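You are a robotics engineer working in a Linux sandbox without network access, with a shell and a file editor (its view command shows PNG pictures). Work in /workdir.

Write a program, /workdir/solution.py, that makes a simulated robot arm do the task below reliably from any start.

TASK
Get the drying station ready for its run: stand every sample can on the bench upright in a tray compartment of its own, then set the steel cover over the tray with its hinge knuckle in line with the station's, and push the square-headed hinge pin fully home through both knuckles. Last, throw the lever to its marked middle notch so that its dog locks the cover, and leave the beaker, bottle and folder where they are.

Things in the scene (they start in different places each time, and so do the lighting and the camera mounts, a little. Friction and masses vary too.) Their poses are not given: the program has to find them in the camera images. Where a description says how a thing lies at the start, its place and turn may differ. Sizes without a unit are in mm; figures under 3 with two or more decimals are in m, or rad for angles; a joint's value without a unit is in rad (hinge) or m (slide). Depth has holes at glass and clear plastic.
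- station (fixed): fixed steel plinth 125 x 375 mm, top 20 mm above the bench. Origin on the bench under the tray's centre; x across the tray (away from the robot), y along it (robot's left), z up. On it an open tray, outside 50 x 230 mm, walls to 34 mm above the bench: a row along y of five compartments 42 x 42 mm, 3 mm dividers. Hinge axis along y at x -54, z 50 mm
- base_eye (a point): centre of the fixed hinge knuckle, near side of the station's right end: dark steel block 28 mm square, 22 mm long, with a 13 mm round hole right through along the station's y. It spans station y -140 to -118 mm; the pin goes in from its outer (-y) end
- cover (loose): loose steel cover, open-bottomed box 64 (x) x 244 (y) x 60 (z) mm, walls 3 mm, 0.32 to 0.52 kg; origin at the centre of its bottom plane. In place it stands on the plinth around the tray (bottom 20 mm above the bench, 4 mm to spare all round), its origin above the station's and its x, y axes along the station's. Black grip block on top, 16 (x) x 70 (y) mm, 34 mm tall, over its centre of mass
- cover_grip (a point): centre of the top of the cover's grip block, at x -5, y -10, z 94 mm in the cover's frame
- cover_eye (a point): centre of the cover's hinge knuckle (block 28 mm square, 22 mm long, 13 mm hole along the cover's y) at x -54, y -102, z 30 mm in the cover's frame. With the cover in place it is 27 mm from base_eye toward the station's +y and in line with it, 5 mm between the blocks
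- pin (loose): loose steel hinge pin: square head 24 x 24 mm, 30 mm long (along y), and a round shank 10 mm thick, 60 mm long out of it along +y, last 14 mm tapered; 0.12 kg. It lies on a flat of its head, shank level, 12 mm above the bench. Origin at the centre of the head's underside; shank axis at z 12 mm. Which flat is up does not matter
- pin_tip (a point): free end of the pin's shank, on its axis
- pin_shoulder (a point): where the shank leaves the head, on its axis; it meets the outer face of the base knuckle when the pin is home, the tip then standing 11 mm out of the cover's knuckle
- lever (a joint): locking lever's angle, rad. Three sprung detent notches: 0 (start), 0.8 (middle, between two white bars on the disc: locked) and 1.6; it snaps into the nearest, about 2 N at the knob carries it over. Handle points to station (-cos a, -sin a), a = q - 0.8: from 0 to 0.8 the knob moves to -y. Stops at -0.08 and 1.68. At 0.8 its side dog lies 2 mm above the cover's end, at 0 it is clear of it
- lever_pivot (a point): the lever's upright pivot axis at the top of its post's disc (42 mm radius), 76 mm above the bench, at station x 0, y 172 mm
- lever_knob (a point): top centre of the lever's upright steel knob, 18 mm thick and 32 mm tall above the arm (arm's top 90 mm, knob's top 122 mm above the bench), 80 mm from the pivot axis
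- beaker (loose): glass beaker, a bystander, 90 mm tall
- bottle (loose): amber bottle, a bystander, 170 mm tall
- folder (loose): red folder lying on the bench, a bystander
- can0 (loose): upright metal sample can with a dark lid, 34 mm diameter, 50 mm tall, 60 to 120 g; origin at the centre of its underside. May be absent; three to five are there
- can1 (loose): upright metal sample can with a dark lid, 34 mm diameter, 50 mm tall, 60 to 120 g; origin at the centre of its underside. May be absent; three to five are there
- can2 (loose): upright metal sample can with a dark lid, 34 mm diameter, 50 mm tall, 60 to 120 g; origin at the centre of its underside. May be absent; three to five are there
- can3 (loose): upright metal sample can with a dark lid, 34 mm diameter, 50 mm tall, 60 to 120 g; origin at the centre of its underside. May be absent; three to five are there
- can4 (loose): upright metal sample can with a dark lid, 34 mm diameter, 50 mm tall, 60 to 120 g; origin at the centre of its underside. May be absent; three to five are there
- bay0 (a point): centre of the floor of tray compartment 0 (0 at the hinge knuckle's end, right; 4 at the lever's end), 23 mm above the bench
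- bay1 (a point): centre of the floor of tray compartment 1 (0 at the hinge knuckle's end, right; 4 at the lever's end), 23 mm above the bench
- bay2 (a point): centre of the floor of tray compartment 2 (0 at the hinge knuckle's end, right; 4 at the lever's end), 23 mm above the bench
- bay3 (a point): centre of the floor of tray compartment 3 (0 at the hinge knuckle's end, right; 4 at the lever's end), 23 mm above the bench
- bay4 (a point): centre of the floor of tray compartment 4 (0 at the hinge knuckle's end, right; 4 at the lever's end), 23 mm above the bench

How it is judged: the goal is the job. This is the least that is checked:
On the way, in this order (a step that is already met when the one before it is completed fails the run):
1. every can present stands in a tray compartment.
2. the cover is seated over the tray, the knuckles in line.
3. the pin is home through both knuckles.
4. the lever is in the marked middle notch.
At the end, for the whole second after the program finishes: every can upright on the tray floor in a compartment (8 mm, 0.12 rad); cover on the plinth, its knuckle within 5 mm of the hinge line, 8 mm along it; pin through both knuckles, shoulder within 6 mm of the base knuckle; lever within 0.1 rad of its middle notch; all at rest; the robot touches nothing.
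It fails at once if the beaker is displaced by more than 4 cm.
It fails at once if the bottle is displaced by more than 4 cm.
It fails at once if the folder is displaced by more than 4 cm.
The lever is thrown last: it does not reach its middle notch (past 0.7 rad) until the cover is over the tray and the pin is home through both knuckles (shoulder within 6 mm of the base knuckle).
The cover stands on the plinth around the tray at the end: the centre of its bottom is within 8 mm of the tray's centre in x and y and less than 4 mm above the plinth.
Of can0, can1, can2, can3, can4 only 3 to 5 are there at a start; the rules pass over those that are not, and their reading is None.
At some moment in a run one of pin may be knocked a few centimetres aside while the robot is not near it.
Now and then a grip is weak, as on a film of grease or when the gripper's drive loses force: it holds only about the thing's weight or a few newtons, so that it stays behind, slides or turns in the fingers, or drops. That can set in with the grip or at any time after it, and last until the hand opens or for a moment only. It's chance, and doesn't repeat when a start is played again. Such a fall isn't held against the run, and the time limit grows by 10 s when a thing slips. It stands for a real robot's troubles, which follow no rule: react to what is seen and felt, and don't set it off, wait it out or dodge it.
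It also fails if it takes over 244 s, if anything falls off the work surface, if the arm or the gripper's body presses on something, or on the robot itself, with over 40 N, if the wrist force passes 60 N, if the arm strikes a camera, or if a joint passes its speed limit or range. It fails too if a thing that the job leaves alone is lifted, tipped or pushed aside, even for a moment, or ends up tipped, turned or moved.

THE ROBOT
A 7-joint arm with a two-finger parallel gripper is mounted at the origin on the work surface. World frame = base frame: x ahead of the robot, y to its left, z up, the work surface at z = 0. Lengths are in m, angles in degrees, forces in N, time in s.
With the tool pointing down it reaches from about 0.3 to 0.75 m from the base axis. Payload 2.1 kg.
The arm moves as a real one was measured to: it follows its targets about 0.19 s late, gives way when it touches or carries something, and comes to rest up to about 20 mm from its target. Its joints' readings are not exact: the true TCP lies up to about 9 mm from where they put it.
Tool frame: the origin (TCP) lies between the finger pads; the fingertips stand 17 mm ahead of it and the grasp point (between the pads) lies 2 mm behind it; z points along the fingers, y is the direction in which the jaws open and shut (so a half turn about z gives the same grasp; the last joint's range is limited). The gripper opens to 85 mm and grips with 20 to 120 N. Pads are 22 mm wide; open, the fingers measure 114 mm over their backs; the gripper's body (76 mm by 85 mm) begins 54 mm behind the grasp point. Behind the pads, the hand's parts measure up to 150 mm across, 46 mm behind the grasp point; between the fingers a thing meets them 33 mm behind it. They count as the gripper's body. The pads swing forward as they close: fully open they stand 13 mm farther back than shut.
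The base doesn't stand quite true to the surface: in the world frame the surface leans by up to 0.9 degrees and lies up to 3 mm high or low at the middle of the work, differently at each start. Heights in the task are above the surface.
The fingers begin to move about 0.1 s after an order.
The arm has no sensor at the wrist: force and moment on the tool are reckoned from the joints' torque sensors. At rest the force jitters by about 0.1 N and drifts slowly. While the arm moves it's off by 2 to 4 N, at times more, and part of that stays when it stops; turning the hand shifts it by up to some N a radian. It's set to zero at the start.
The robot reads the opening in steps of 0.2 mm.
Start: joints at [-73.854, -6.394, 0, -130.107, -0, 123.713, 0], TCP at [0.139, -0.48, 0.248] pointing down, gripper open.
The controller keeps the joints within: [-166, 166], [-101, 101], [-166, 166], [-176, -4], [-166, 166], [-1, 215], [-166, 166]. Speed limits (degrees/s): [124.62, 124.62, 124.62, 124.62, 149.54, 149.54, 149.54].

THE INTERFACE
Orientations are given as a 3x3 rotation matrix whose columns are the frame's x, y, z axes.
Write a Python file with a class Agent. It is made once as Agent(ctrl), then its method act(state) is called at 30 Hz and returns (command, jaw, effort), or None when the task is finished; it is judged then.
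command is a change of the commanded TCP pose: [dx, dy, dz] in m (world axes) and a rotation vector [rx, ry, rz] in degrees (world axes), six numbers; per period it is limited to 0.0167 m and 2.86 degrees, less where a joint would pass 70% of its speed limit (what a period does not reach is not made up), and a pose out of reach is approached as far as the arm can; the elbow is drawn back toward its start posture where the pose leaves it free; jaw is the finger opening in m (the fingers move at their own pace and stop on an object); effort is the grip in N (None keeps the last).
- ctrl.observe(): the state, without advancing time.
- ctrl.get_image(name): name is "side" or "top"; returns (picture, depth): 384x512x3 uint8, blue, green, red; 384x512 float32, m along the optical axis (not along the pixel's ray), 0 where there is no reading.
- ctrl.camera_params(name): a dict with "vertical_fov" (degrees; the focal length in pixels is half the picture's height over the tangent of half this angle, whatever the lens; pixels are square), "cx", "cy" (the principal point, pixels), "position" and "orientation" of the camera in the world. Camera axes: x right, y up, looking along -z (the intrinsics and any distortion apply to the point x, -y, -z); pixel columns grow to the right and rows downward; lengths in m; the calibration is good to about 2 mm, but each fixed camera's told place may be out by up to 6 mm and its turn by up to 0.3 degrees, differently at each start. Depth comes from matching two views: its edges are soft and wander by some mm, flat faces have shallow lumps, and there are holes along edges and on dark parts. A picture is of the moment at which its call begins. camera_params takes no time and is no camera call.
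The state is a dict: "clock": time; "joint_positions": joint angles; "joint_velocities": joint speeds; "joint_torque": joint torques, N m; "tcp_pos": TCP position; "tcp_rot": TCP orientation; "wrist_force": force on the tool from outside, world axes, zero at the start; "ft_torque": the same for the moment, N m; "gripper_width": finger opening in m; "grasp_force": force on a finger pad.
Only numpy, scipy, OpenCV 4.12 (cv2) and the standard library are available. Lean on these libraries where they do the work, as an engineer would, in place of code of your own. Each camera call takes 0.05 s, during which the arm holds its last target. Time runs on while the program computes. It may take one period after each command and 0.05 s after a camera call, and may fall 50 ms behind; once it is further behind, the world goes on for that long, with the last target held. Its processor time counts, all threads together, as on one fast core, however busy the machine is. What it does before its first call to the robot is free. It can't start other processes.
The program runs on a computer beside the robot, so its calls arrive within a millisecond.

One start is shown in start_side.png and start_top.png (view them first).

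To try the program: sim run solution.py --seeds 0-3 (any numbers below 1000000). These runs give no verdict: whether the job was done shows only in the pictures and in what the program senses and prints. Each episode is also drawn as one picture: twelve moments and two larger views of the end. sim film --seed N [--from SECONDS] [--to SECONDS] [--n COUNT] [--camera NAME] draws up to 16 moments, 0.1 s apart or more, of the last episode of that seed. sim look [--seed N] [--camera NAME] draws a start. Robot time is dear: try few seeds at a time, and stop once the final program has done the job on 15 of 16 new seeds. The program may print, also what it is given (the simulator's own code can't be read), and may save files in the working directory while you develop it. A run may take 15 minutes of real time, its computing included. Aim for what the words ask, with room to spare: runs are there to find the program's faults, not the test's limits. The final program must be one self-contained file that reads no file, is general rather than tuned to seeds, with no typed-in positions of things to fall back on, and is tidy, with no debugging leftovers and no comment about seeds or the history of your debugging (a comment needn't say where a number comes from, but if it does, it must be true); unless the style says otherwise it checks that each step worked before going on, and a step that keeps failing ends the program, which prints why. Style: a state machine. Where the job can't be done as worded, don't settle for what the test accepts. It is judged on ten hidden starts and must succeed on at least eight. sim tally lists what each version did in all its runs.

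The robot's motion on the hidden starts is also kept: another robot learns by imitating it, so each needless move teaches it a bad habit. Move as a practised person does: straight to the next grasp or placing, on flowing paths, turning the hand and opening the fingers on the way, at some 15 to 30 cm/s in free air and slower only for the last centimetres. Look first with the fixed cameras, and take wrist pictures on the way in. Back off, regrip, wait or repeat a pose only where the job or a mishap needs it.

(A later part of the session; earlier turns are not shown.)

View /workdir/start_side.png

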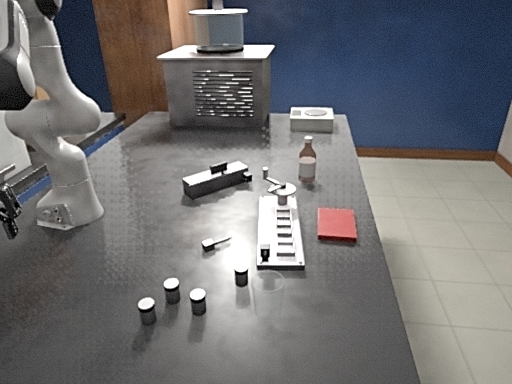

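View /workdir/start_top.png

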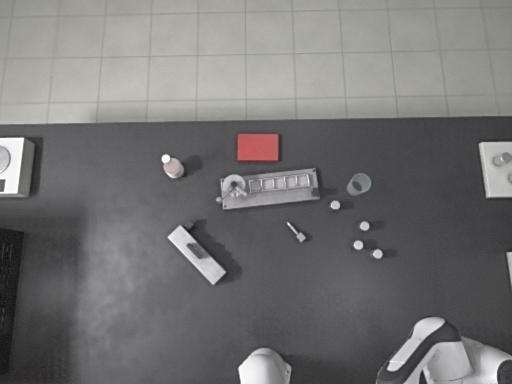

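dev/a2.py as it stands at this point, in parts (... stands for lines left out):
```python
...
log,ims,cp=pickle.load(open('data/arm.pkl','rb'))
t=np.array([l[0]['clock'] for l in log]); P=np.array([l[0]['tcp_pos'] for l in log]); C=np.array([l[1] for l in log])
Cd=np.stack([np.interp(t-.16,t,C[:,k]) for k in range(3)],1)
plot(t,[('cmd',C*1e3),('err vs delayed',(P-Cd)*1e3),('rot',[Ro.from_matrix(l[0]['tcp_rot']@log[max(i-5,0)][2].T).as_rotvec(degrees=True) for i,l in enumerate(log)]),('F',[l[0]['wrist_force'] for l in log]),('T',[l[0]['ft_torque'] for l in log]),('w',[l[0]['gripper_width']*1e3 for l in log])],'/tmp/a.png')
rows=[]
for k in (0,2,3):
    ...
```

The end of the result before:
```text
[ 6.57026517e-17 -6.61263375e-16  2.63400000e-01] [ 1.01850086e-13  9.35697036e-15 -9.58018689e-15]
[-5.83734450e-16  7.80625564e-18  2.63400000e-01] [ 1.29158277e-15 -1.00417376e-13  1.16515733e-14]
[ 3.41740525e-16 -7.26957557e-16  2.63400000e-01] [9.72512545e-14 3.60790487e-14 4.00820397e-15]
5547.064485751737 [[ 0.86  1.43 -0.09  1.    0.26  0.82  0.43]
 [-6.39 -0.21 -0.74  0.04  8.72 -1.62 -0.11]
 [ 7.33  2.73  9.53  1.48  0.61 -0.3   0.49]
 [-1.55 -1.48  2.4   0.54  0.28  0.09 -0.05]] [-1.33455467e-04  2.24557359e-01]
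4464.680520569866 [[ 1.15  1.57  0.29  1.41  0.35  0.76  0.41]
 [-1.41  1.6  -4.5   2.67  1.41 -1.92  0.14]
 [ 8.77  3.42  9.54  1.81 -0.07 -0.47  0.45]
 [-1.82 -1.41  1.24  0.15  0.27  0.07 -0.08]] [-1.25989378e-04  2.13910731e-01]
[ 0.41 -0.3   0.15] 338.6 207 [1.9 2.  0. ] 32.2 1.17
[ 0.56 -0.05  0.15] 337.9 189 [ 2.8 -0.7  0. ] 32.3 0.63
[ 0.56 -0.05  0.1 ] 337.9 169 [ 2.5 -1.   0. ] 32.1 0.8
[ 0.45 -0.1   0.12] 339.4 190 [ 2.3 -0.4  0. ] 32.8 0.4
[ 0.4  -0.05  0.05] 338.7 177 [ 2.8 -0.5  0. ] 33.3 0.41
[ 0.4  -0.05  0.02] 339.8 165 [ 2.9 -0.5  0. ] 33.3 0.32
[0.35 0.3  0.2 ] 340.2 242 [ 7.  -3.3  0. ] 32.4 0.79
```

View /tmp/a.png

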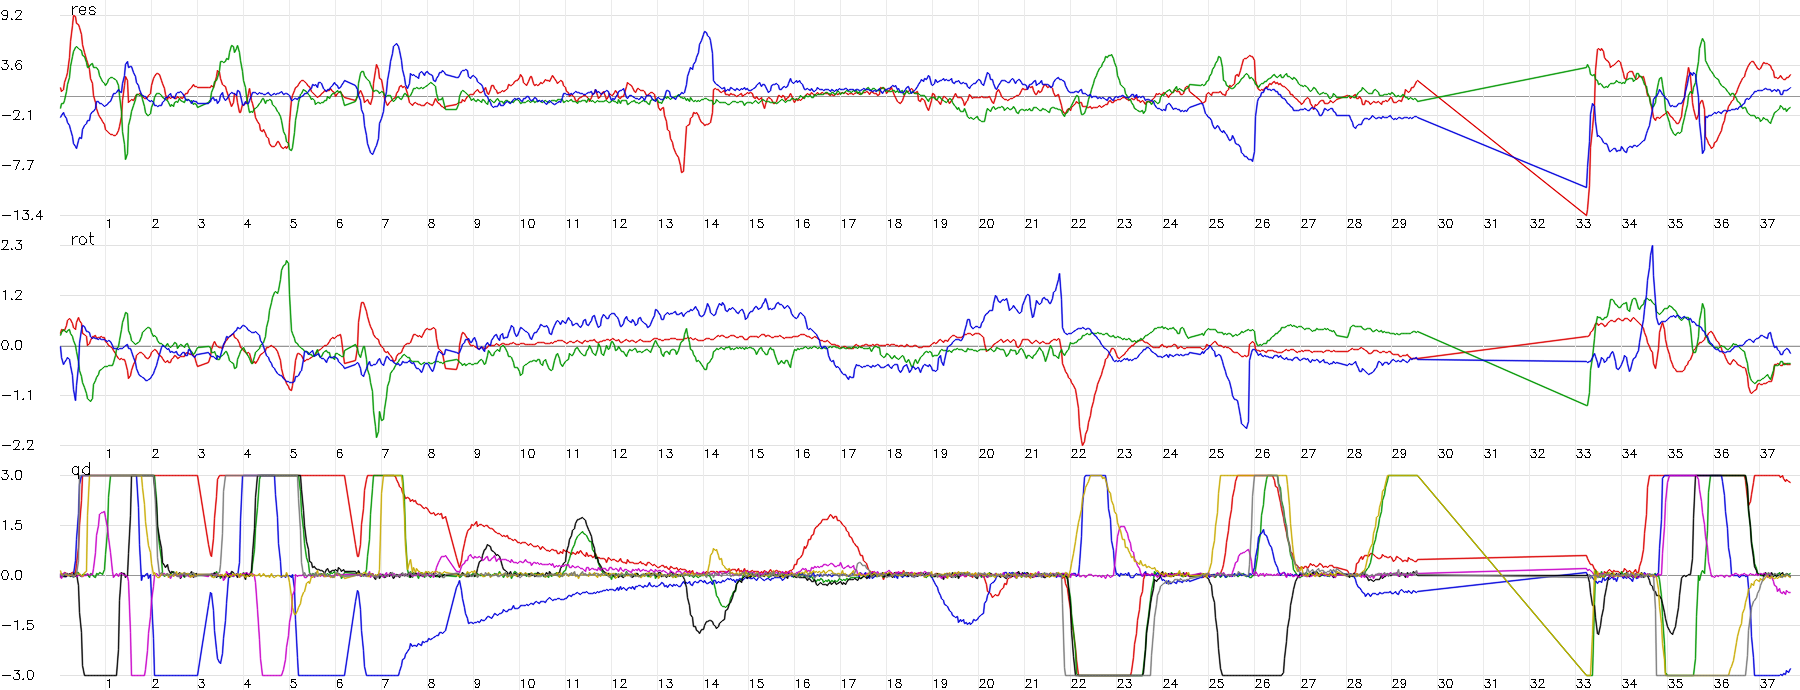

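```bash
cd /workdir; cat > solution.py <<'E'
"""Load the drying station: cans into the tray, cover on, hinge pin home, lever to its middle notch.

All planning is done in the scene frame: the top camera's frame, levelled so that the bench is z = 0.
The arm's readings are tied to that frame by watching the dark cap on its wrist and what it holds.
Lengths are in m and angles in rad. A pose is a 4x4 matrix.
"""
from collections import Counter, deque, namedtuple
from functools import cached_property

import cv2
import numpy as np
from scipy import ndimage
from scipy.optimize import least_squares
from scipy.spatial.transform import Rotation

cv2.setNumThreads(1)

# Station, in its own frame.
PLINTH_CENTRE = np.array([-0.014, 0.0372])
PLINTH_HALF = np.array([0.0625, 0.1875])
PLINTH_TOP, TRAY_FLOOR, TRAY_RIM = 0.020, 0.023, 0.034
BAY_Y = 0.045 * np.arange(-2, 3)
HINGE_X, HINGE_Z, KNUCKLE_FACE = -0.054, 0.050, -0.140
PIVOT_Y, KNOB_ARM, KNOB_RADIUS, KNOB_TOP, LOCKED = 0.172, 0.080, 0.009, 0.122, 0.8

# Loose things, in their own frames.
CAN_RADIUS, CAN_HEIGHT = 0.017, 0.050
COVER_HALF, COVER_HEIGHT = np.array([0.032, 0.122]), 0.060
COVER_GRIP, COVER_EYE, GRIP_WIDTH = np.array([-0.005, -0.010, 0.094]), np.array([-0.054, -0.102, 0.030]), 0.016
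HEAD_WIDTH, PIN_AXIS, PIN_SHOULDER, PIN_LENGTH = 0.024, 0.012, 0.015, 0.060

# Robot.
PERIOD, LAG = 1 / 30, 0.17
LINKS = [(0, 0.333, 0), (0, 0, -90), (0, 0.316, 90), (0.0825, 0, 90), (-0.0825, 0.384, -90), (0, 0, 90), (0.088, 0, 90)]
CAP_BEHIND_TCP, CAP_RADIUS = 0.338, 0.0325
JOINT_FRICTION = np.array([1.0, 1.5, 0.6, 1.3, 0.35, 0.75, 0.4])
JOINT_STIFFNESS = np.diag([40.0, 30, 50, 25, 35, 25, 10])
TOOL_STIFFNESS = np.diag([750.0, 750, 750, 15, 15, 15])
DOWN = np.diag([1.0, -1, -1, 1])
UP = np.array([0.0, 0, 1])
SPEED, TURN_SPEED = 0.20, np.radians(52)

MAX_TRIES, TIME_LIMIT = 5, 236


class Mishap(Exception):
    """A step did not go as planned."""


class Stop(Exception):
    """The job cannot be finished."""


# ---------------------------------------------------------------- geometry

def pose(x=0.0, y=0.0, z=0.0, yaw=0.0, pitch=0.0, roll=0.0):
    T = np.eye(4)
    T[:3, :3] = Rotation.from_euler("ZYX", [yaw, pitch, roll]).as_matrix()
    T[:3, 3] = x, y, z
    return T


def coords(T):
    return np.r_[T[:3, 3], Rotation.from_matrix(T[:3, :3]).as_euler("ZYX")]


def transform(T, points):
    return np.asarray(points) @ T[:3, :3].T + T[:3, 3]


def local(T, points):
    return (np.asarray(points) - T[:3, 3]) @ T[:3, :3]


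def difference(A, B):
    """Shift and rotation vector that take pose B to pose A."""
    return np.r_[A[:3, 3] - B[:3, 3], Rotation.from_matrix(A[:3, :3] @ B[:3, :3].T).as_rotvec()]


def displaced(T, twist):
    out = T.copy()
    out[:3, 3] += twist[:3]
    out[:3, :3] = Rotation.from_rotvec(twist[3:]).as_matrix() @ T[:3, :3]
    return out


def wrap(angle):
    return (angle + np.pi) % (2 * np.pi) - np.pi


def patch(x0, x1, y0, y1, z, step=0.008):
    """A level grid of points."""
    x, y = np.meshgrid(np.linspace(x0, x1, int((x1 - x0) / step) + 2), np.linspace(y0, y1, int((y1 - y0) / step) + 2))
    return np.c_[x.ravel(), y.ravel(), np.full(x.size, z)]


def circle(radius, z, count=32):
    """Outline of a circle: rows of a point and its outward normal."""
    angle = np.linspace(0, 2 * np.pi, count, endpoint=False)
    normal = np.c_[np.cos(angle), np.sin(angle), np.zeros(count)]
    return np.c_[radius * normal + z * UP, normal]


def disc(centre, radius, z):
    return np.vstack([circle(r, z, 16)[:, :3] for r in (radius, radius / 2)]) + [centre[0], centre[1], 0]


def edges(z, *segments):
    """Outline of straight edges (x0, y0, x1, y1), each with the outside to its right."""
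    rows = []
    for segment in segments:
        a, b = np.reshape(segment, (2, 2))
        length = np.linalg.norm(b - a)
        count = int(length / 0.003) + 2
        dx, dy = (b - a) / length
        rows.append(np.c_[np.linspace(a, b, count), np.tile([z, dy, -dx, 0], (count, 1))])
    return np.vstack(rows)


PLINTH_OUTLINE = edges(PLINTH_TOP, (-0.0625, 0.17, -0.0625, -0.14), (0.0625, -0.17, 0.0625, 0.08),
                       (0, -0.1875, 0.05, -0.1875), (-0.035, 0.1875, -0.055, 0.1875), (0.02, 0.1875, 0, 0.1875))
COVER_OUTLINE = edges(COVER_HEIGHT, (-0.032, 0.116, -0.032, -0.116), (0.032, -0.116, 0.032, 0.116),
                      (-0.026, -0.122, 0.026, -0.122), (0.026, 0.122, -0.026, 0.122))
HEAD_OUTLINE = edges(HEAD_WIDTH, (-0.012, 0.011, -0.012, -0.011), (0.012, -0.011, 0.012, 0.011),
                     (-0.009, -0.015, 0.009, -0.015))
PIN_OUTLINE = np.vstack([HEAD_OUTLINE, edges(PIN_AXIS, (-0.005, 0.06, -0.005, 0.022), (0.005, 0.022, 0.005, 0.06))])
CAN_OUTLINE = circle(CAN_RADIUS, CAN_HEIGHT)
CAP_OUTLINE = circle(CAP_RADIUS, 0, 60)


def knob_position(q):
    return np.array([-KNOB_ARM * np.cos(q - LOCKED), PIVOT_Y - KNOB_ARM * np.sin(q - LOCKED), KNOB_TOP])


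# ---------------------------------------------------------------- cameras

class Camera:
    def __init__(self, ctrl, name):
        self.ctrl, self.name = ctrl, name
        params = ctrl.camera_params(name)
        self.focal = 192 / np.tan(np.radians(params["vertical_fov"]) / 2)
        self.centre = np.array([params["cx"], params["cy"]])
        self.pose = np.eye(4)
        self.pose[:3, :3] = params["orientation"] @ DOWN[:3, :3]
        self.pose[:3, 3] = params["position"]
        v, u = np.mgrid[:384, :512]
        self.rays = np.dstack([(np.dstack([u, v]) - self.centre) / self.focal, np.ones(u.shape)]).astype(np.float32)

    def project(self, points):
        p = local(self.pose, points)
        return (p[..., :2] / p[..., 2:] * self.focal + self.centre).astype(np.float32)

    def on_level(self, rays, z):
        """Where rays in the camera's frame meet the level z."""
        direction = rays @ self.pose[:3, :3].T
        return self.pose[:3, 3] + direction * (z - self.pose[2, 3]) / direction[..., 2:]

    def look(self, count=1):
        return View(self, [self.ctrl.get_image(self.name) for _ in range(count)])

    def level(self, view):
        """Move the camera's pose so that the bench in the view becomes z = 0; returns that move."""
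        p = transform(self.pose, (self.rays * view.depth[..., None])[::3, ::3])
        p = p[(abs(p[..., 2]) < 0.025) & (abs(p[..., 0] - 0.5) < 0.27) & (abs(p[..., 1]) < 0.5)]
        design, keep = np.c_[p[:, 0] - 0.5, p[:, 1], np.ones(len(p))], np.ones(len(p), bool)
        for tolerance in (0.012, 0.008, 0.006, 0.006):
            plane = np.linalg.lstsq(design[keep], p[keep, 2], rcond=None)[0]
            keep = abs(design @ plane - p[:, 2]) < tolerance
        move = pose(0.5) @ np.linalg.inv(pose(0.5, 0, plane[2], 0, -plane[0], plane[1]))
        self.pose = move @ self.pose
        return move


class View:
    """The mean of some pictures from one camera. Depth holes are NaN."""

    def __init__(self, camera, shots):
        self.camera = camera
        self.colour = sum(picture.astype(np.float32) for picture, _ in shots) / len(shots)
        self.grey = cv2.cvtColor(self.colour, cv2.COLOR_BGR2GRAY)
        readings = sum((depth > 0).astype(np.float32) for _, depth in shots)
        self.depth = sum(depth for _, depth in shots) / np.where(readings > 0, readings, np.float32("nan"))

    @cached_property
    def points(self):
        return cv2.transform(self.camera.rays * self.depth[..., None], self.camera.pose[:3])

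    def sample(self, image, points, interpolation=cv2.INTER_CUBIC):
        pixels = self.camera.project(points)
        values = cv2.remap(image, pixels.reshape(-1, pixels.shape[-2], 2), None, interpolation)
        return values.reshape(pixels.shape[:-1])

    def surface(self, points):
        """What the camera sees on its lines of sight through the points."""
        eye = self.camera.pose[:3, 3]
        ratio = self.sample(self.depth, points, cv2.INTER_NEAREST) / local(self.camera.pose, points)[..., 2]
        return eye + (points - eye) * ratio[..., None]

    def excess(self, points):
        """Median height of the seen surface over the points; NaN where depth has too many holes."""
        rise = self.surface(points)[:, 2] - points[:, 2]
        return np.nanmedian(rise) if np.isfinite(rise).mean() > 0.4 else np.nan

    def hidden(self, points):
        """Whether the arm is in front of the points."""
        rise = self.surface(points)[:, 2] - points[:, 2]
        return (rise > 0.07).mean() > 0.03 or np.isnan(rise).mean() > 0.5

    def fit(self, T, outline, reaches, polarity=1):
        """Slide and turn pose T in its xy plane until the outline lies on the picture's edges.

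        Polarity is 1 for a bright thing, -1 for a dark one and 0 for either.
        Returns the pose and the share of the outline that was found.
        """
        points, normals = outline[:, :3], outline[:, 3:]
        design = np.c_[normals[:, :2], np.cross(points, normals)[:, 2], normals[:, :2] ** 2]
        prior = np.diag([0.02, 0.02, 0.002, 0.5, 0.5])
        for reach in reaches:
            steps = np.arange(-reach - 0.003, reach + 0.003, 0.0004)
            lines = transform(T, points[:, None] + steps[:, None] * normals[:, None])
            slope = -ndimage.gaussian_filter1d(self.sample(self.grey, lines), 3, axis=1, order=1)[:, 7:-7]
            slope = slope * polarity if polarity else abs(slope)
            blocked = (self.surface(lines)[..., 2] > lines[..., 2] + 0.07).any(axis=1)
            seen = (slope.max(axis=1) > 0.4) & ~blocked
            if seen.sum() < 8:
                return T, 0.0
            A, offsets = design[seen], steps[7:-7][slope.argmax(axis=1)][seen]
            jacobian, target = np.vstack([A, prior]), np.r_[offsets, np.zeros(5)]
            best = least_squares(lambda d: jacobian @ d - target, np.zeros(5), lambda d: jacobian.copy(),
                                 loss="cauchy", f_scale=reach / 5, x_scale="jac", max_nfev=12)
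            T = T @ pose(best.x[0], best.x[1], 0, best.x[2])
        return T, np.sum(abs(best.fun[:-5]) < 0.0015) / len(outline)


def blobs(mask, least):
    """Masks of the connected parts with at least so many pixels, largest first."""
    count, labels, stats, _ = cv2.connectedComponentsWithStats(mask.astype(np.uint8), connectivity=4)
    areas = stats[:, cv2.CC_STAT_AREA]
    return [labels == i for i in np.argsort(-areas) if i > 0 and areas[i] >= least]


def morph(mask, operation, size):
    kernel = cv2.getStructuringElement(cv2.MORPH_ELLIPSE, (size, size))
    return cv2.morphologyEx(mask.astype(np.uint8), operation, kernel) > 0


def bounding_box(xy):
    """Pose (y along the long side), width and length of the smallest rectangle around the points."""
    centre, (width, length), angle = cv2.minAreaRect(xy.astype(np.float32))
    if width > length:
        width, length, angle = length, width, angle + 90
    return pose(*centre, 0, np.radians(angle)), width, length


def within(p, x0, x1, y0, y1):
    return (p[..., 0] > x0) & (p[..., 0] < x1) & (p[..., 1] > y0) & (p[..., 1] < y1)


def near(p, centre, radius):
    return np.hypot(p[..., 0] - centre[0], p[..., 1] - centre[1]) < radius


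def work_area(p):
    return within(p, 0.15, 0.92, -0.66, 0.66)


# ---------------------------------------------------------------- scene

Can = namedtuple("Can", "pose lying")
Cylinder = namedtuple("Cylinder", "centre radius height")


class Scene:
    """Where things are, as last seen."""

    def __init__(self, view):
        p = view.points
        red = morph(view.colour[..., 2] > 1.5 * view.colour[..., 1], cv2.MORPH_OPEN, 5)
        folder = blobs(red & work_area(p) & (p[..., 2] < 0.04), 200)
        self.folder = bounding_box(p[folder[0]][:, :2]) if folder else None
        self.station = self.find_station(view, ~morph(red, cv2.MORPH_DILATE, 7))
        self.vessels = self.find_vessels(view)
        self.cover = self.pin = None
        self.cans, self.filled = [], set()

    @staticmethod
    def find_station(view, allowed):
        p = view.points
        low = allowed & work_area(p) & (p[..., 2] > 0.012) & (p[..., 2] < 0.036)
        parts = blobs(morph(morph(low, cv2.MORPH_CLOSE, 3), cv2.MORPH_OPEN, 11), 1000)
        if not parts:
            raise Mishap("the station is not to be seen")
        box = bounding_box(p[parts[0] & low][:, :2])[0]
        lever = disc([-PLINTH_CENTRE[0], PIVOT_Y - PLINTH_CENTRE[1]], 0.03, 0.076)
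        box = max((box, box @ pose(yaw=np.pi)), key=lambda T: np.nan_to_num(view.excess(transform(T, lever)), nan=-1))
        fits = [view.fit(box @ pose(y=shift), PLINTH_OUTLINE, (0.016, 0.008, 0.004, 0.004)) for shift in (0, 0.015)]
        plinth, share = max(fits, key=lambda fit: fit[1])
        if share < 0.5:
            raise Mishap("the station's outline is unclear")
        return plinth @ pose(*-PLINTH_CENTRE)

    def find_vessels(self, view):
        """The beaker and the bottle: their glass leaves large holes in the depth."""
        camera, p = view.camera, view.points
        arm = morph(p[..., 2] > 0.2, cv2.MORPH_DILATE, 15)
        holes = morph(morph(np.isnan(view.depth), cv2.MORPH_CLOSE, 3), cv2.MORPH_OPEN, 5) & ~arm
        vessels = []
        for part in blobs(work_area(p) & ~arm & (abs(p[..., 2] - 0.165) < 0.02), 12)[:1]:
            vessels.append(Cylinder(p[part][:, :2].mean(axis=0), 0.036, 0.17))
        for part in blobs(morph(holes, cv2.MORPH_CLOSE, 9), 120):
            box, width, _ = bounding_box(camera.on_level(camera.rays[part], 0.045)[:, :2])
            centre = box[:3, 3]
            if work_area(centre) and width > 0.045 and not any(near(centre, v.centre, 0.06) for v in vessels):
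                vessels.append(Cylinder(centre[:2], width / 2 + 0.003, 0.09))
        return vessels

    def bay(self, index):
        return self.station @ pose(0, BAY_Y[index], TRAY_FLOOR)

    def loose(self, view, hand):
        """Mask of the pixels that may show a can, the cover or the pin, and their height over what is below."""
        p = view.points
        s = cv2.transform(p, np.linalg.inv(self.station)[:3])
        mask = work_area(p) & (p[..., 2] < 0.18) & ~morph(p[..., 2] > 0.2, cv2.MORPH_DILATE, 9)
        mask &= ~(near(p, hand[:3, 3], 0.085) & (p[..., 2] > hand[2, 3] - 0.03))
        mask &= ~near(s, (0, PIVOT_Y), 0.052) & ~(within(s, -0.075, 0, 0.118, 0.25) & (p[..., 2] > 0.03))
        mask &= ~within(s, HINGE_X - 0.021, HINGE_X + 0.021, KNUCKLE_FACE - 0.007, KNUCKLE_FACE + 0.03)
        for vessel in self.vessels:
            mask &= ~near(p, vessel.centre, vessel.radius + 0.008)
        if self.folder:
            box, width, length = self.folder
            f = cv2.transform(p, np.linalg.inv(box)[:3])
            mask &= ~((abs(f[..., :2]) < [width / 2 + 0.012, length / 2 + 0.012]).all(axis=-1) & (p[..., 2] < 0.035))
        return mask, p[..., 2] - self.support(s, margin=0.007)

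    @staticmethod
    def support(s, margin=0.0):
        """Height of the station's top at points in its frame."""
        x, y = abs(s[..., 0] - PLINTH_CENTRE[0]), abs(s[..., 1] - PLINTH_CENTRE[1])
        height = PLINTH_TOP * ((x < PLINTH_HALF[0] + margin) & (y < PLINTH_HALF[1] + margin))
        return np.where((abs(s[..., 0]) < 0.025 + margin) & (abs(s[..., 1]) < 0.115 + margin), TRAY_RIM, height)

    def find_cover(self, view, mask):
        p = view.points
        high = mask & (p[..., 2] > 0.045)
        for part in blobs(morph(morph(high, cv2.MORPH_CLOSE, 5), cv2.MORPH_OPEN, 13), 500):
            top = p[morph(part, cv2.MORPH_ERODE, 5) & high]
            centre = np.median(top, axis=0)
            design = np.c_[top[:, :2] - centre[:2], np.ones(len(top))]
            plane = least_squares(lambda c: design @ c - top[:, 2], [0, 0, centre[2]], loss="cauchy", f_scale=0.002).x
            if abs(plane[2] - COVER_HEIGHT) < 0.006 and np.hypot(*plane[:2]) < 0.06:
                plane = np.array([0, 0, COVER_HEIGHT])
            frame = pose(*centre[:2], plane[2], 0, -np.arctan(plane[0]), np.arctan(plane[1]))
            face = local(frame, p[part & high])
            box, _, length = bounding_box(face[abs(face[:, 2]) < 0.008, :2])
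            if length < 0.2:
                continue
            cover, share = view.fit(frame @ box @ pose(z=-COVER_HEIGHT), COVER_OUTLINE, (0.014, 0.007, 0.004))
            marks = np.vstack([patch(-0.009, 0.009, -0.007, 0.007, 0.014, 0.003) + COVER_EYE,
                               patch(-0.004, 0.004, -0.032, 0.032, 0, 0.005) + COVER_GRIP])

            def agreement(T):
                expected = transform(T, marks)
                return np.nansum(np.exp(-((view.surface(expected) - expected)[:, 2] / 0.015) ** 2))

            cover = max((cover, cover @ pose(yaw=np.pi)), key=agreement)
            if share > 0.4 and view.excess(transform(cover, marks[-30:])) > -0.022:
                return cover
        return None

    def without_cover(self, view, mask):
        if self.cover is None:
            return mask
        c = cv2.transform(view.points, np.linalg.inv(self.cover)[:3])
        return mask & ~within(c, -0.043, 0.043, -0.133, 0.133) & ~within(c, -0.078, -0.03, -0.123, -0.081)

    def find_cans(self, view, mask, rise):
        """The cans that do not stand in the tray."""
        p, cans = view.points, []
        mask = self.without_cover(view, mask)
        for index in self.filled:
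            mask = mask & ~near(p, self.bay(index)[:3, 3], 0.028)
        height = cv2.blur(np.where(mask, np.nan_to_num(rise), 0).astype(np.float32), (3, 3))
        while height.max() > 0.029:
            peak = np.unravel_index(height.argmax(), height.shape)
            around = mask & near(p, np.nanmedian(p[peak[0] - 1:peak[0] + 2, peak[1] - 1:peak[1] + 2], axis=(0, 1)), 0.04)
            top = p[around & (rise > 0.75 * height[peak])]
            height[peak] = 0
            if len(top) < 18:
                continue
            centre = np.median(top, axis=0)
            height[near(p, centre, 0.038)] = 0
            z = np.percentile(top[:, 2], 70)
            floor = float(self.support(local(self.station, centre)))
            if z - floor > 0.041:
                base = pose(*centre[:2], floor if abs(z - floor - CAN_HEIGHT) < 0.006 else z - CAN_HEIGHT)
                fitted, share = view.fit(base, CAN_OUTLINE, (0.009, 0.005, 0.003))
                cans.append(Can(pose(*(fitted if share > 0.4 else base)[:3, 3]), False))
        return cans

    def find_pin(self, view, mask, rise):
        p = view.points
        mask = self.without_cover(view, mask)
        for T in [can.pose for can in self.cans] + [self.bay(index) for index in self.filled]:
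            mask = mask & ~near(p, T[:3, 3], 0.034)
        height = cv2.blur(np.where(mask, np.nan_to_num(rise), 0).astype(np.float32), (5, 5))
        if height.max() < 0.012:
            return None
        v, u = np.unravel_index(height.argmax(), height.shape)
        head = np.nanmedian(p[v - 1:v + 2, u - 1:u + 2], axis=(0, 1))
        floor = float(self.support(local(self.station, head)))
        shank = patch(-0.002, 0.002, 0.026, 0.062, PIN_AXIS + 0.004, 0.004)
        lift = np.where(mask, np.nan_to_num(rise), 0).astype(np.float32)
        guesses = [pose(*head[:2], floor, yaw) for yaw in np.radians(np.arange(0, 360, 5))]
        guess = max(guesses, key=lambda T: view.sample(lift, transform(T, shank), cv2.INTER_LINEAR).mean())
        fits = [view.fit(guess @ pose(yaw=turn), PIN_OUTLINE, (0.008, 0.005, 0.003)) for turn in (-0.12, 0, 0.12)]
        pin, share = max(fits, key=lambda fit: fit[1])
        return pin if share > 0.55 else None

    def bay_state(self, view, index):
        """'can' for a can standing on the compartment's floor, else 'empty', 'hidden' or 'wrong'."""
        lid = transform(self.bay(index), disc((0, 0), 0.008, CAN_HEIGHT))
        rise = view.excess(lid)
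        if view.hidden(lid) or np.isnan(rise):
            return "hidden"
        return "can" if -0.008 < rise < 0.006 else "empty" if rise < -0.03 else "wrong"

    def cover_seated(self):
        if self.cover is None:
            return False
        x, y, z, yaw, _, _ = coords(np.linalg.inv(self.station) @ self.cover)
        return max(abs(x), abs(y)) < 0.0065 and abs(z - PLINTH_TOP) < 0.006 and abs(yaw) < 0.05

    def obstacles(self, without=None):
        """Points on the tops of everything but the thing at the pose `without`."""
        station = [patch(*(PLINTH_CENTRE[0] + PLINTH_HALF[0] * np.array([-1, 1])),
                         *(PLINTH_CENTRE[1] + PLINTH_HALF[1] * np.array([-1, 1])), PLINTH_TOP, 0.012),
                   patch(-0.025, 0.025, -0.115, 0.115, TRAY_RIM, 0.012),
                   patch(HINGE_X - 0.014, HINGE_X + 0.014, KNUCKLE_FACE, KNUCKLE_FACE + 0.022, HINGE_Z + 0.014),
                   disc((0, PIVOT_Y), 0.042, 0.076), disc((0, PIVOT_Y), 0.014, 0.094),
                   patch(-0.05, -0.035, 0.128, 0.143, 0.088), disc(knob_position(0), KNOB_RADIUS, KNOB_TOP)]
        station += [disc((0, BAY_Y[index]), CAN_RADIUS, TRAY_FLOOR + CAN_HEIGHT) for index in self.filled]
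        parts = [transform(self.station, np.vstack(station))] + [disc(*vessel) for vessel in self.vessels]
        if self.folder:
            box, width, length = self.folder
            parts.append(transform(box, patch(-width / 2, width / 2, -length / 2, length / 2, 0.022, 0.015)))
        things = [(can.pose, disc((0, 0), CAN_RADIUS, CAN_HEIGHT)) for can in self.cans]
        things.append((self.pin, patch(-0.012, 0.012, -0.015, 0.075, HEAD_WIDTH)))
        things.append((self.cover, np.vstack([patch(-0.032, 0.032, -0.122, 0.122, COVER_HEIGHT, 0.012),
                                              patch(-0.008, 0.008, -0.035, 0.035, 0) + COVER_GRIP,
                                              patch(-0.014, 0.014, -0.011, 0.011, 0.014) + COVER_EYE])))
        return np.vstack(parts + [transform(T, top) for T, top in things if T is not None and T is not without])


# ---------------------------------------------------------------- hand clearance

def hand_boxes(opening):
    """The downward hand as boxes open at the top: half sizes along tool x and y, and the underside over the TCP."""
    half = opening / 2
    return [(0.011, half + 0.009, -0.017), (0.016, half + 0.018, 0.012), (0.02, half + 0.033, 0.026),
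            (0.02, 0.075, 0.042), (0.04, 0.044, 0.052), (0.1, 0.1, 0.15)]


def box_gaps(points, where, boxes):
    """Level distance from each box to each point, and the point's depth under the box's underside."""
    c, s = np.cos(where[3]), np.sin(where[3])
    offset = points - where[:3]
    across, boxes = abs(offset[:, :2] @ [[c, -s], [s, c]]), np.array(boxes)
    outside = np.maximum(across - boxes[:, None, :2], 0)
    return np.hypot(outside[..., 0], outside[..., 1]), boxes[:, 2:] - offset[:, 2]


def clearance(points, where, opening):
    points = points[near(points, where, 0.16)]
    level, below = box_gaps(points, where, hand_boxes(opening))
    return np.hypot(level, np.maximum(below, 0)).min(initial=1.0)


def travel_height(points, start, end, boxes):
    """Lowest TCP height at which the boxes pass over all the points on the way."""
    points = points[near(points, (start + end) / 2, np.linalg.norm((end - start)[:2]) / 2 + 0.17)]
    height = 0.0
    for where in np.linspace(start, end, 14):
        level, below = box_gaps(points, where, boxes)
        height = max(height, (where[2] - below)[level < 0.02].max(initial=0.0))
    return height


# ---------------------------------------------------------------- robot

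class Reading:
    """The arm's own account of one moment, in the scene frame."""

    def __init__(self, state, to_scene):
        self.joints = np.radians(state["joint_positions"])
        tool = np.eye(4)
        tool[:3, :3], tool[:3, 3] = state["tcp_rot"], state["tcp_pos"]
        self.tool = to_scene @ tool
        frames = [to_scene]
        for (a, d, twist), q in zip(LINKS, self.joints):
            ct, st, c, s = np.cos(np.radians(twist)), np.sin(np.radians(twist)), np.cos(q), np.sin(q)
            frames.append(frames[-1] @ [[c, -s, 0, a], [s * ct, c * ct, -st, -d * st], [s * st, c * st, ct, d * ct], [0, 0, 0, 1]])
        frames = np.array(frames[1:])
        self.origins, self.axes = frames[:, :3, 3], frames[:, :3, 2]

    def jacobian(self, point):
        return np.vstack([np.cross(self.axes, point - self.origins).T, self.axes.T])

    def sensitivity(self, point):
        """How a point of the hand moves with a shift and turn of the scene and with the joints' offsets."""
        rigid = np.eye(6)
        rigid[:3, 3:] = np.cross(np.eye(3), point - [0.5, 0, 0]).T
        return np.c_[rigid, self.jacobian(point)]


class HandEye:
    """Kalman filter for the errors between the arm's readings and the scene."""

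    def __init__(self):
        self.errors = np.zeros(13)
        self.covariance = np.diag(np.r_[[0.006] * 3, [0.003] * 3, [0.003] * 7] ** 2)

    def hand(self, reading):
        return displaced(reading.tool, reading.sensitivity(reading.tool[:3, 3]) @ self.errors)

    def update(self, row, surprise, sigma):
        spread = row @ self.covariance @ row + sigma ** 2
        if surprise ** 2 < 16 * spread:
            gain = self.covariance @ row / spread
            self.errors = self.errors + gain * surprise
            self.covariance = self.covariance - np.outer(gain, gain) * spread

    def sight_cap(self, view, reading):
        """Take in where the top camera sees the dark cap on the tool's axis."""
        def expected():
            return self.hand(reading) @ pose(z=-CAP_BEHIND_TCP) @ DOWN

        unsure = self.covariance[0, 0] > 0.0055 ** 2
        cap, share = view.fit(expected(), CAP_OUTLINE, (0.016, 0.008, 0.004) if unsure else (0.006, 0.004), polarity=-1)
        if share < 0.5:
            return
        rise = view.excess(transform(cap, disc((0, 0), 0.02, 0)))
        centre = cap[:3, 3]
        rows = reading.sensitivity(centre)[:3]
        ray = centre - view.camera.pose[:3, 3]
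        for axis in np.eye(3)[:2] - np.outer(ray[:2] / ray[2], UP):
            self.update(axis @ rows, axis @ (centre - expected()[:3, 3]), 0.001)
        if np.isfinite(rise):
            self.update(rows[2], centre[2] + rise - expected()[2, 3], 0.002)


class Motion:
    """Makes the hand follow a sum of overlapping smooth moves in (x, y, z, yaw, pitch, roll)."""

    def __init__(self, reading, hand, clock):
        self.goal = coords(hand @ DOWN)
        self.moves, self.time, self.clock = [], 0.0, clock
        self.trail = deque([np.r_[clock, self.goal]], maxlen=20)
        self.commanded = reading.tool
        self.trim, self.sliding, self.error = np.zeros(6), np.zeros(7), np.zeros(6)
        self.trimming = np.eye(6)

    def add(self, change, duration, delay=0.0):
        self.moves.append((self.time + delay, duration, change))
        self.goal = self.goal + change

    def remaining(self):
        return max([start + duration - self.time for start, duration, _ in self.moves], default=0.0)

    def reference(self, ahead=0.0):
        where = self.goal.copy()
        for start, duration, change in self.moves:
            u = np.clip((self.time + ahead - start) / duration, 0, 1)
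            where -= change * (1 - u * u * (3 - 2 * u))
        return where

    def brake(self):
        now, soon = self.reference(), self.reference(0.1)
        self.goal, self.moves = now, []
        self.moves.append((self.time - 0.2, 0.4, 2 * (soon - now)))
        self.goal = soon

    def relax(self, direction):
        """Stop pressing along a direction: the target comes back to where the hand is."""
        here = self.reference()
        here[:3] -= direction * (direction @ self.lead[:3])
        self.goal, self.moves = here, []
        self.trail = deque([np.r_[self.clock, here]], maxlen=20)

    def command(self, reading, hand, clock):
        self.time += min(clock - self.clock, 1.6 * PERIOD)
        self.clock = clock
        self.moves = [move for move in self.moves if move[0] + move[1] > self.time]
        where = self.reference()
        self.trail.append(np.r_[clock, where])
        trail = np.array(self.trail)
        target = pose(*where) @ DOWN
        due = pose(*[np.interp(clock - LAG, trail[:, 0], column) for column in trail.T[1:]]) @ DOWN
        self.error, self.lead = difference(due, hand), difference(target, hand)

        # Integral action for the standing error, fading at speed.
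        speed = np.linalg.norm(difference(target, due) * [1, 1, 1, 0.2, 0.2, 0.2]) / LAG
        bound = np.r_[[0.006] * 3, [0.02] * 3]
        self.trim += self.trimming @ np.clip(self.error, -bound, bound) * PERIOD * 3.0 / (1 + (speed / 0.1) ** 2)
        self.trim = np.clip(self.trim, -6 * bound, 6 * bound)

        # Lead each joint by most of the spring travel that its friction takes up.
        J = reading.jacobian(hand[:3, 3])
        wanted = np.linalg.solve(np.vstack([J, np.eye(7)[2]]), np.r_[self.lead, 0])
        self.sliding += 0.35 * (np.tanh(wanted / 0.004) - self.sliding)
        flange = reading.jacobian(hand[:3, 3] - 0.16 * hand[:3, 2])
        stiffness = flange.T @ TOOL_STIFFNESS @ flange + JOINT_STIFFNESS
        push = 0.8 * J @ np.linalg.solve(stiffness, JOINT_FRICTION * self.sliding)

        step = difference(displaced(target, self.trim + push + difference(reading.tool, hand)), self.commanded)
        step /= max(1, np.linalg.norm(step[:3]) / 0.016, np.linalg.norm(step[3:]) / np.radians(2.8))
        self.commanded = displaced(self.commanded, step)
        return step


# ---------------------------------------------------------------- the job

Hold = namedtuple("Hold", "name width grasp reading")


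class Agent:
    """State machine. Each state is a generator of commands that returns the next state."""

    def __init__(self, ctrl):
        self.ctrl = ctrl
        self.top, self.side = Camera(ctrl, "top"), Camera(ctrl, "side")
        self.eye = HandEye()
        self.motion = self.held = None
        self.jaw, self.effort = 0.085, 40
        self.forces = deque(maxlen=12)
        self.failures = Counter()
        self.machine = self.run()

    def act(self, state):
        self.state = state
        if self.motion:
            self.sense()
        return next(self.machine, None)

    def run(self):
        state = self.survey
        try:
            while state:
                try:
                    state = yield from state()
                except Mishap as mishap:
                    print(f"{self.state['clock']:.1f} s, {state.__name__}: {mishap}")
                    self.failures[state.__name__] += 1
                    if self.failures[state.__name__] >= MAX_TRIES:
                        raise Stop(f"{state.__name__} keeps failing: {mishap}")
                    state = self.recover if self.motion else self.survey
            print(f"Done at {self.state['clock']:.1f} s.")
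        except Stop as stop:
            print(f"Stopped: {stop}.")

    # ------------------------------------------------------------ sensing

    def sense(self):
        self.reading = Reading(self.state, self.to_scene)
        self.forces.append(self.state["wrist_force"])

    @property
    def hand(self):
        return self.eye.hand(self.reading)

    def jolt(self):
        """The wrist force's change over the last moments; its level drifts too much to be used."""
        return self.forces[-1] - np.median(list(self.forces)[:8], axis=0)

    def look(self, count=1):
        """A top view, which also refines the hand's calibration."""
        self.state = self.ctrl.observe()
        self.reading = Reading(self.state, self.to_scene)
        view = self.top.look(count)
        self.eye.sight_cap(view, self.reading)
        return view

    # ------------------------------------------------------------ moving

    def tick(self):
        step = self.motion.command(self.reading, self.hand, self.state["clock"])
        to_world = self.to_scene[:3, :3].T
        yield np.r_[to_world @ step[:3], np.degrees(to_world @ step[3:])], self.jaw, self.effort
        if self.state["clock"] > TIME_LIMIT:
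            raise Stop("out of time")
        if self.held and self.state["gripper_width"] < self.held.width - 0.005:
            name, self.held = self.held.name, None
            self.motion.brake()
            raise Mishap(f"the {name} slipped out of the fingers")

    def wait(self, seconds):
        end = self.state["clock"] + seconds
        while self.state["clock"] < end:
            yield from self.tick()

    def follow(self, early=0.0):
        """Run the planned moves until `early` before their end."""
        while self.motion.remaining() > early:
            yield from self.tick()
            if self.jolt()[2] > 14 and self.motion.reference(0.03)[2] < self.motion.trail[0][3]:
                self.motion.relax(UP)
                raise Mishap("the hand came down on something")

    def settle(self, tolerance, patience=1.0):
        yield from self.follow()
        end = self.state["clock"] + patience
        while self.state["clock"] < end and np.linalg.norm(self.motion.lead * [1, 1, 0.6, 0.1, 0.1, 0.1]) > tolerance:
            yield from self.tick()

    def change_to(self, target):
        """From the present goal to a hand pose, turning the way that joint 7's range allows."""
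        change = coords(target @ DOWN) - self.motion.goal
        azimuth = np.arctan2(target[1, 3], target[0, 3])
        change[3] = azimuth + wrap(coords(target @ DOWN)[3] - azimuth) - self.motion.goal[3]
        return change

    def shift(self, target, duration):
        self.motion.add(self.change_to(target), duration)

    def travel(self, target, load=None, without=None, opening=None, margin=0.022):
        """Plan one flowing move up, across and down to a hand pose. Returns the time its descent takes."""
        start, change = self.motion.goal, self.change_to(target)
        end = start + change
        boxes = hand_boxes(max(self.jaw, opening or 0) if load is None else self.held.width) + ([load] if load else [])
        height = max(travel_height(self.scene.obstacles(without), start, end, boxes) + margin, end[2])
        rise, across = max(height - start[2], 0), change * [1, 1, 0, 1, 1, 1]
        across_time = max(np.linalg.norm(across[:3]) / SPEED, np.linalg.norm(across[3:]) / TURN_SPEED, 0.6)
        delay = 0.0
        if rise > 0:
            rise_time = 0.35 + rise / 0.3
            self.motion.add(np.r_[rise * UP, 0, 0, 0], rise_time)
            delay = max(rise_time - 0.35, 0) if rise > 0.015 else 0.0
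        else:
            self.motion.add(np.r_[(height - start[2]) * UP, 0, 0, 0], across_time)
        self.motion.add(across, across_time, delay)
        drop_time = 0.4 + (height - end[2]) / 0.2
        if height > end[2]:
            self.motion.add(np.r_[(end[2] - height) * UP, 0, 0, 0], drop_time, delay + across_time - 0.25)
        return drop_time if height > end[2] else 0.0

    def approach(self, grasp, opening, without):
        """Go to a grasp, opening the fingers on the way."""
        drop_time = self.travel(grasp, without=without, opening=opening)
        yield from self.follow(early=max(self.motion.remaining() - 0.45, drop_time))
        self.jaw = opening
        if not self.eye.errors.any():
            yield from self.follow(early=drop_time + 0.1)
            self.look()
        yield from self.settle(0.003, 0.6)

    def grip(self, name, width, grasp, effort):
        """Close on a thing. Returns a top view taken while the fingers move."""
        self.jaw, self.effort = 0.0, effort
        yield from self.tick()
        view = self.look()
        end, widths = self.state["clock"] + 1.2, deque(maxlen=3)
        while self.state["clock"] < end and not (len(widths) == 3 and np.ptp(widths) < 0.0003 and widths[0] < width + 0.007):
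            yield from self.tick()
            widths.append(self.state["gripper_width"])
        if abs(self.state["gripper_width"] - width) > 0.004:
            raise Mishap(f"the fingers closed to {self.state['gripper_width'] * 1000:.0f} mm, not on the {name}")
        # The pads centre and square the thing; along and about the jaw axis it stays as it lay.
        x, _, z, _, pitch, _ = coords(np.linalg.inv(self.hand) @ grasp)
        self.held = Hold(name, self.state["gripper_width"], pose(x, 0, z, 0, pitch), self.reading)
        return view

    def release(self, gap=0.014):
        """Open the fingers a little. Returns a top view taken while they move."""
        self.held, self.jaw = None, min(self.state["gripper_width"] + gap, 0.085)
        yield from self.tick()
        view = self.look()
        end = self.state["clock"] + 0.6
        while self.state["clock"] < end and self.state["gripper_width"] < self.jaw - gap / 2:
            yield from self.tick()
        return view

    def carrying(self, grasp):
        """The hand pose that brings the held thing's grasp frame to `grasp`."""
        return grasp @ np.linalg.inv(self.held.grasp)

    def held_pose(self):
        return self.hand @ self.held.grasp

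    def lower(self, floor, gate, tolerance):
        """Creep down until the load lands; above `gate`, only while it is well in line. Returns its height over `floor`."""
        patience, speed = self.state["clock"] + 2.0, 0.0
        while self.held_pose()[2, 3] > floor - 0.008:
            height = self.held_pose()[2, 3]
            astray = np.linalg.norm(self.motion.lead * [1, 1, 0, 0, 0, 0.1 * (self.held.name == "cover")]) > tolerance
            slow = astray and height > gate and self.state["clock"] < patience
            speed += 0.4 * ((0.006 if slow else 0.032) - speed)
            self.motion.goal = self.motion.goal - np.r_[speed * PERIOD * UP, 0, 0, 0]
            yield from self.tick()
            if self.jolt()[2] > 5 or self.motion.error[2] < -0.009 and not self.motion.moves:
                break
        self.motion.relax(UP)
        return self.held_pose()[2, 3] - floor

    def set_down(self, grasp, rim, tolerance):
        """Lower the load into a nest whose rim is `rim` over its floor, trying aside if it lands on the rim."""
        axes = self.scene.station[:3, :2]
        for offset in [(0, 0), (-0.0045, 0), (0.0045, 0), (0, -0.0045), (0, 0.0045)]:
            if any(offset):
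                self.motion.add(np.r_[0.006 * UP, 0, 0, 0], 0.25)
                yield from self.follow()
                self.shift(self.carrying(pose(*(axes @ offset + (rim + 0.006) * UP)) @ grasp), 0.35)
                yield from self.settle(0.0015)
            height = yield from self.lower(grasp[2, 3], grasp[2, 3] + rim + 0.002, tolerance)
            if abs(height - rim) > 0.004:
                break
        if abs(height) < 0.004:
            rows = [reading.sensitivity(reading.tool[:3, 3])[2] for reading in (self.reading, self.held.reading)]
            self.eye.update(rows[0] - rows[1], -height, 0.001)
        return height

    # ------------------------------------------------------------ states

    def survey(self):
        """Find everything before the arm moves."""
        yield np.zeros(6), self.jaw, self.effort
        self.top, self.side = Camera(self.ctrl, "top"), Camera(self.ctrl, "side")
        view, side_view = self.top.look(3), self.side.look()
        self.to_scene = self.top.level(view)
        self.side.level(side_view)
        self.sense()
        self.home = self.hand
        self.scene = scene = Scene(view)
        self.find_loose(view)
        if scene.cover is None or scene.pin is None or not 3 <= len(scene.cans) <= 5:
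            raise Mishap("the cover, the pin or some cans are not to be seen")
        self.can_count = len(scene.cans)
        tops = [side_view.points[near(side_view.points, can.pose[:3, 3], 0.03) & (side_view.points[..., 2] > 0.042)]
                for can in scene.cans]
        shifts = [can.pose[:2, 3] - top[:, :2].mean(axis=0) for can, top in zip(scene.cans, tops) if len(top) > 20]
        if shifts:
            self.side.pose[:2, 3] += np.median(shifts, axis=0)
        self.motion = Motion(self.reading, self.hand, self.state["clock"])
        return self.pick_can

    def find_loose(self, view):
        scene = self.scene
        mask, rise = scene.loose(view, self.hand)
        scene.cover = scene.find_cover(view, mask)
        if not scene.cover_seated():
            scene.filled = {i for i in range(5) if scene.bay_state(view, i) == "can"}
        scene.cans = scene.find_cans(view, mask, rise)
        scene.pin = scene.find_pin(view, mask, rise)

    def pick_can(self):
        scene, opening = self.scene, 2 * CAN_RADIUS + 0.022
        square = coords(scene.station)[3] - np.pi / 2
        choices = []
        for can in scene.cans:
            obstacles = scene.obstacles(can.pose)
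            spot = can.pose[:3, 3] + 0.037 * UP
            obstacles = obstacles[near(obstacles, spot, 0.16)]
            for turn in np.radians(np.arange(-45, 125, 15)):
                tight = max(0.014 - clearance(obstacles, np.r_[spot, square + turn], opening), 0)
                cost = 100 * tight + 0.3 * abs(turn) + 0.3 * np.linalg.norm(spot - self.hand[:3, 3])
                choices.append((cost, can, pose(*spot, square + turn) @ DOWN))
        _, can, grasp = min(choices, key=lambda choice: choice[0])
        yield from self.approach(grasp, opening, can.pose)
        view = yield from self.grip("can", 2 * CAN_RADIUS, grasp, 30)
        scene.cans = [other for other in scene.cans if other is not can]
        self.last_pick_view = view
        return self.place_can

    def place_can(self):
        scene = self.scene
        free = [i for i in range(5) if i not in scene.filled]
        index = free[min(len(scene.cans), len(free) - 1)]
        grasp = scene.bay(index) @ pose(z=0.037, yaw=-np.pi / 2) @ DOWN
        rim = TRAY_RIM - TRAY_FLOOR
        self.travel(self.carrying(pose(z=rim + 0.012) @ grasp), load=(CAN_RADIUS, CAN_RADIUS, -0.037))
        yield from self.follow(early=0.12)
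        height = yield from self.set_down(grasp, rim, 0.0015)
        view = yield from self.release()
        if abs(height) > 0.005:
            raise Mishap(f"the can landed {height * 1000:.0f} mm from the tray's floor")
        scene.filled.add(index)
        for i, can in enumerate(scene.cans):
            fitted, share = view.fit(can.pose, CAN_OUTLINE, (0.008, 0.004))
            if share > 0.7 and not can.lying:
                scene.cans[i] = Can(pose(*fitted[:3, 3]), False)
        return self.pick_can if scene.cans else self.pick_cover

    def cover_grasp(self, cover):
        return cover @ pose(*COVER_GRIP[:2], 0.083, -np.pi / 2) @ DOWN

    def pick_cover(self):
        scene = self.scene
        grasp = self.cover_grasp(scene.cover)
        yield from self.approach(grasp, GRIP_WIDTH + 0.028, None)
        view = yield from self.grip("cover", GRIP_WIDTH, grasp, 90)
        if any(scene.bay_state(view, i) in ("empty", "wrong") for i in scene.filled):
            raise Mishap("a can does not stand in its compartment")
        return self.place_cover

    def sight_held_cover(self):
        """Correct the cover's place in the hand from the top camera, which sees its ends beside the wrist."""
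        view = self.look()
        mount = self.cover_grasp(np.eye(4))
        cover = self.held_pose() @ np.linalg.inv(mount)
        fitted, share = view.fit(cover, COVER_OUTLINE, (0.008, 0.005, 0.003))
        self.dbg = (cover, fitted, share)
        if share > 0.2:
            jaw_axis = self.hand[:3, 1]
            seen = fitted @ mount
            self.eye.update(jaw_axis @ self.reading.sensitivity(seen[:3, 3])[:3], jaw_axis @ (seen - self.hand)[:3, 3], 0.0006)
            self.held = self.held._replace(grasp=np.linalg.inv(self.hand) @ seen)

    def place_cover(self):
        scene = self.scene
        seat = scene.station @ pose(z=PLINTH_TOP)
        grasp, rim = self.cover_grasp(seat), TRAY_RIM - PLINTH_TOP
        self.travel(self.carrying(pose(z=0.08) @ grasp), load=(0.133, 0.06, -0.083), without=scene.cover)
        yield from self.follow()
        yield from self.wait(0.1)
        self.sight_held_cover()
        self.shift(self.carrying(pose(z=0.08) @ grasp), 0.35)
        self.motion.add(np.r_[(rim + 0.01 - 0.08) * UP, 0, 0, 0], 0.9, 0.1)
        yield from self.follow(early=0.12)
        height = yield from self.set_down(grasp, rim, 0.0015)
        scene.cover = self.held_pose() @ np.linalg.inv(self.cover_grasp(np.eye(4)))
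        view = yield from self.release(0.02)
        if abs(height) > 0.005:
            raise Mishap(f"the cover landed {height * 1000:.0f} mm from the plinth")
        return self.pick_pin

    def pin_grasp(self, pin):
        return pin @ pose(0, -0.002, 0.021, -np.pi / 2) @ DOWN

    def pick_pin(self):
        grasp = self.pin_grasp(self.scene.pin)
        yield from self.approach(grasp, HEAD_WIDTH + 0.022, self.scene.pin)
        yield from self.grip("pin", HEAD_WIDTH, grasp, 80)
        return self.insert_pin

    def pin_home(self):
        return self.scene.station @ pose(HINGE_X, KNUCKLE_FACE - PIN_SHOULDER, HINGE_Z - PIN_AXIS)

    def push_pin(self, home):
        """Push along the hinge until the pin stops. Returns how far it is from home."""
        axis = self.scene.station[:3, 1]
        calm, speed = np.median(self.forces, axis=0), 0.0
        while True:
            left = axis @ (home - self.held_pose())[:3, 3]
            inside = left < PIN_LENGTH - 0.004
            self.motion.trimming = np.diag([0.0, 0, 0, 1, 1, 1]) if inside else np.eye(6)
            speed += 0.3 * ((0.05 if 0.008 < left < PIN_LENGTH - 0.012 else 0.025) - speed)
            self.motion.goal = self.motion.goal + np.r_[speed * PERIOD * axis, 0, 0, 0]
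            yield from self.tick()
            resistance = axis @ (calm - np.mean(list(self.forces)[-2:], axis=0))
            if resistance > (10 if left < 0.004 or not inside else 20) or axis @ self.motion.error[:3] > 0.02 or left < -0.005:
                break
        self.motion.relax(axis)
        return axis @ (home - self.held_pose())[:3, 3]

    def insert_pin(self):
        scene = self.scene
        home = self.pin_grasp(self.pin_home())
        axes = scene.station[:3, :3]
        self.travel(self.carrying(pose(*(axes @ [0, -PIN_LENGTH - 0.012, 0])) @ home),
                    load=(0.078, 0.012, -0.021), without=scene.pin, margin=0.016)
        yield from self.settle(0.0015)
        self.look()
        left = yield from self.push_pin(home)
        self.motion.trimming = np.eye(6)
        print("left", left)
        yield from self.release()
        if left > 0.005:
            raise Mishap("pin stuck")
        scene.pin = self.pin_home()
        return self.throw_lever

    def throw_lever(self):
        scene = self.scene
        obstacles = np.vstack([disc(*vessel) for vessel in scene.vessels] + [np.zeros((1, 3))])

        def behind_knob(q, yaw, gap):
            """Hand pose with the shut fingers `gap` behind the knob, the lever being at q."""
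            heading = np.arctan2(-np.cos(q - LOCKED), np.sin(q - LOCKED))
            reach = KNOB_RADIUS + gap + 0.011 * abs(np.cos(heading - yaw)) + 0.007 * abs(np.sin(heading - yaw))
            x, y, _ = knob_position(q)
            return scene.station @ pose(x - reach * np.cos(heading), y - reach * np.sin(heading), 0.117, yaw) @ DOWN

        def cost(yaw):
            room = min(clearance(obstacles, coords(behind_knob(q, yaw, 0.008) @ DOWN), 0) for q in (0, 0.4, 0.8))
            return 100 * max(0.02 - room, 0) + 0.3 * abs(yaw + np.radians(100))

        yaw = min(np.radians(np.arange(-130, 10, 10)), key=cost)
        yield from self.approach(behind_knob(0, yaw, 0.009), 0.0, None)
        self.look()
        for i, q in enumerate(np.linspace(0.1, 0.76, 5)):
            self.motion.add(self.change_to(behind_knob(q, yaw, 0)), 0.45, 0.2 * i)
        yield from self.follow()
        yield from self.wait(0.15)
        self.shift(pose(z=0.07) @ behind_knob(0.76, yaw, 0.02), 0.6)
        yield from self.settle(0.005)
        self.look()
        self.side.look()
        return None

    def recover(self):
        raise Stop("no recovery yet")
        yield
E
cat > dev/wrap.py <<'E'
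import numpy as np, pickle, os, time, traceback
exec(open(os.environ.get('SRC','/workdir/solution.py')).read())
_A=Agent; _u=HandEye.update; UPD=[]
def upd(s,row,sur,sig):
    UPD.append((row,sur,sig,np.sqrt(row@s.covariance@row+sig**2),row@s.errors)); _u(s,row,sur,sig)
HandEye.update=upd
class Spy:
    def __init__(s,c,a): s.c,s.a=c,a
    def observe(s): return s.c.observe()
    def camera_params(s,n): return s.c.camera_params(n)
    def get_image(s,n):
        r=s.c.get_image(n); s.a.ims.append((n,s.a.state,s.a.name(),r)); return r
class Agent(_A):
    def __init__(s,c):
        s.log=[];s.ims=[];s.ev=[]; super().__init__(Spy(c,s)); s.cp={n:c.camera_params(n) for n in('top','side')}
    def name(s):
        g=s.machine; o=[]
        while g is not None and hasattr(g,'gi_code'): o.append(g.gi_code.co_name); g=g.gi_yieldfrom
        return '/'.join(x for x in o[1:] if x!='tick')
    def lower(s,*a):
        h=yield from super().lower(*a); print('  t%.1f land %.1f lat %s'%(s.state['clock'],h*1e3,np.round(s.motion.lead[:2]*1e3,1))); return h
    def act(s,st):
        try: r=super().act(st)
        except Exception: traceback.print_exc(file=__import__('sys').stdout); r=None
        m=s.motion
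        if m is not None and r is not None: s.log.append((st,s.name(),m.trail[-1][1:],m.error.copy(),m.trim.copy(),r,s.hand))
        if r is None: s.dump()
        return r
    def dump(s):
        key='%06d'%int(s.cp['top']['position'][0]*1e6)
        sc=getattr(s,'scene',None)
        pickle.dump(dict(log=s.log,ims=s.ims,cp=s.cp,upd=UPD,top=s.top.pose,side=s.side.pose,to_scene=s.to_scene,err=s.eye.errors,station=sc and sc.station,dbg=getattr(s,'dbg',None)),open('/workdir/data/r%s.pkl'%key,'wb'))
        print('log',key)
E
cat > dev/off.py <<'E'
import sys,time; sys.path.insert(0,'/workdir')
from solution import *
from v import load
class C:
    def __init__(s,d): s.d=d;s.k=0
    def camera_params(s,n): return s.d[n+'_p']
    def get_image(s,n): s.k+=1; return s.d[n][s.k%6]
out=[]
import glob
for i in range(len(glob.glob('data/s*.pkl'))):
    d=load(i); a=Agent(C(d)); a.act(d['st']); t=time.process_time(); a.act(d['st']); t=time.process_time()-t; sc=a.scene
    f=lambda T: None if T is None else np.round(coords(T)[[0,1,3]]*[1e3,1e3,57.3],1)
    print(i,round(t,2),f(sc.station),f(sc.cover),f(sc.pin),len(sc.cans),[np.round(np.r_[v.centre,v.radius],3) for v in sc.vessels])
    im=cv2.resize(d['top'][0][0],None,fx=2,fy=2,interpolation=cv2.INTER_CUBIC)
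    for u in a.top.project(sc.obstacles()): im[int(u[1]*2+1),int(u[0]*2+1)]=(0,255,0)
    out.append(im[230:630,190:830])
cv2.imwrite('/tmp/a.png',np.vstack([np.hstack(out[r*3:r*3+3]) for r in range(4)]))
E
OMP_NUM_THREADS=1 python3 dev/off.py
```

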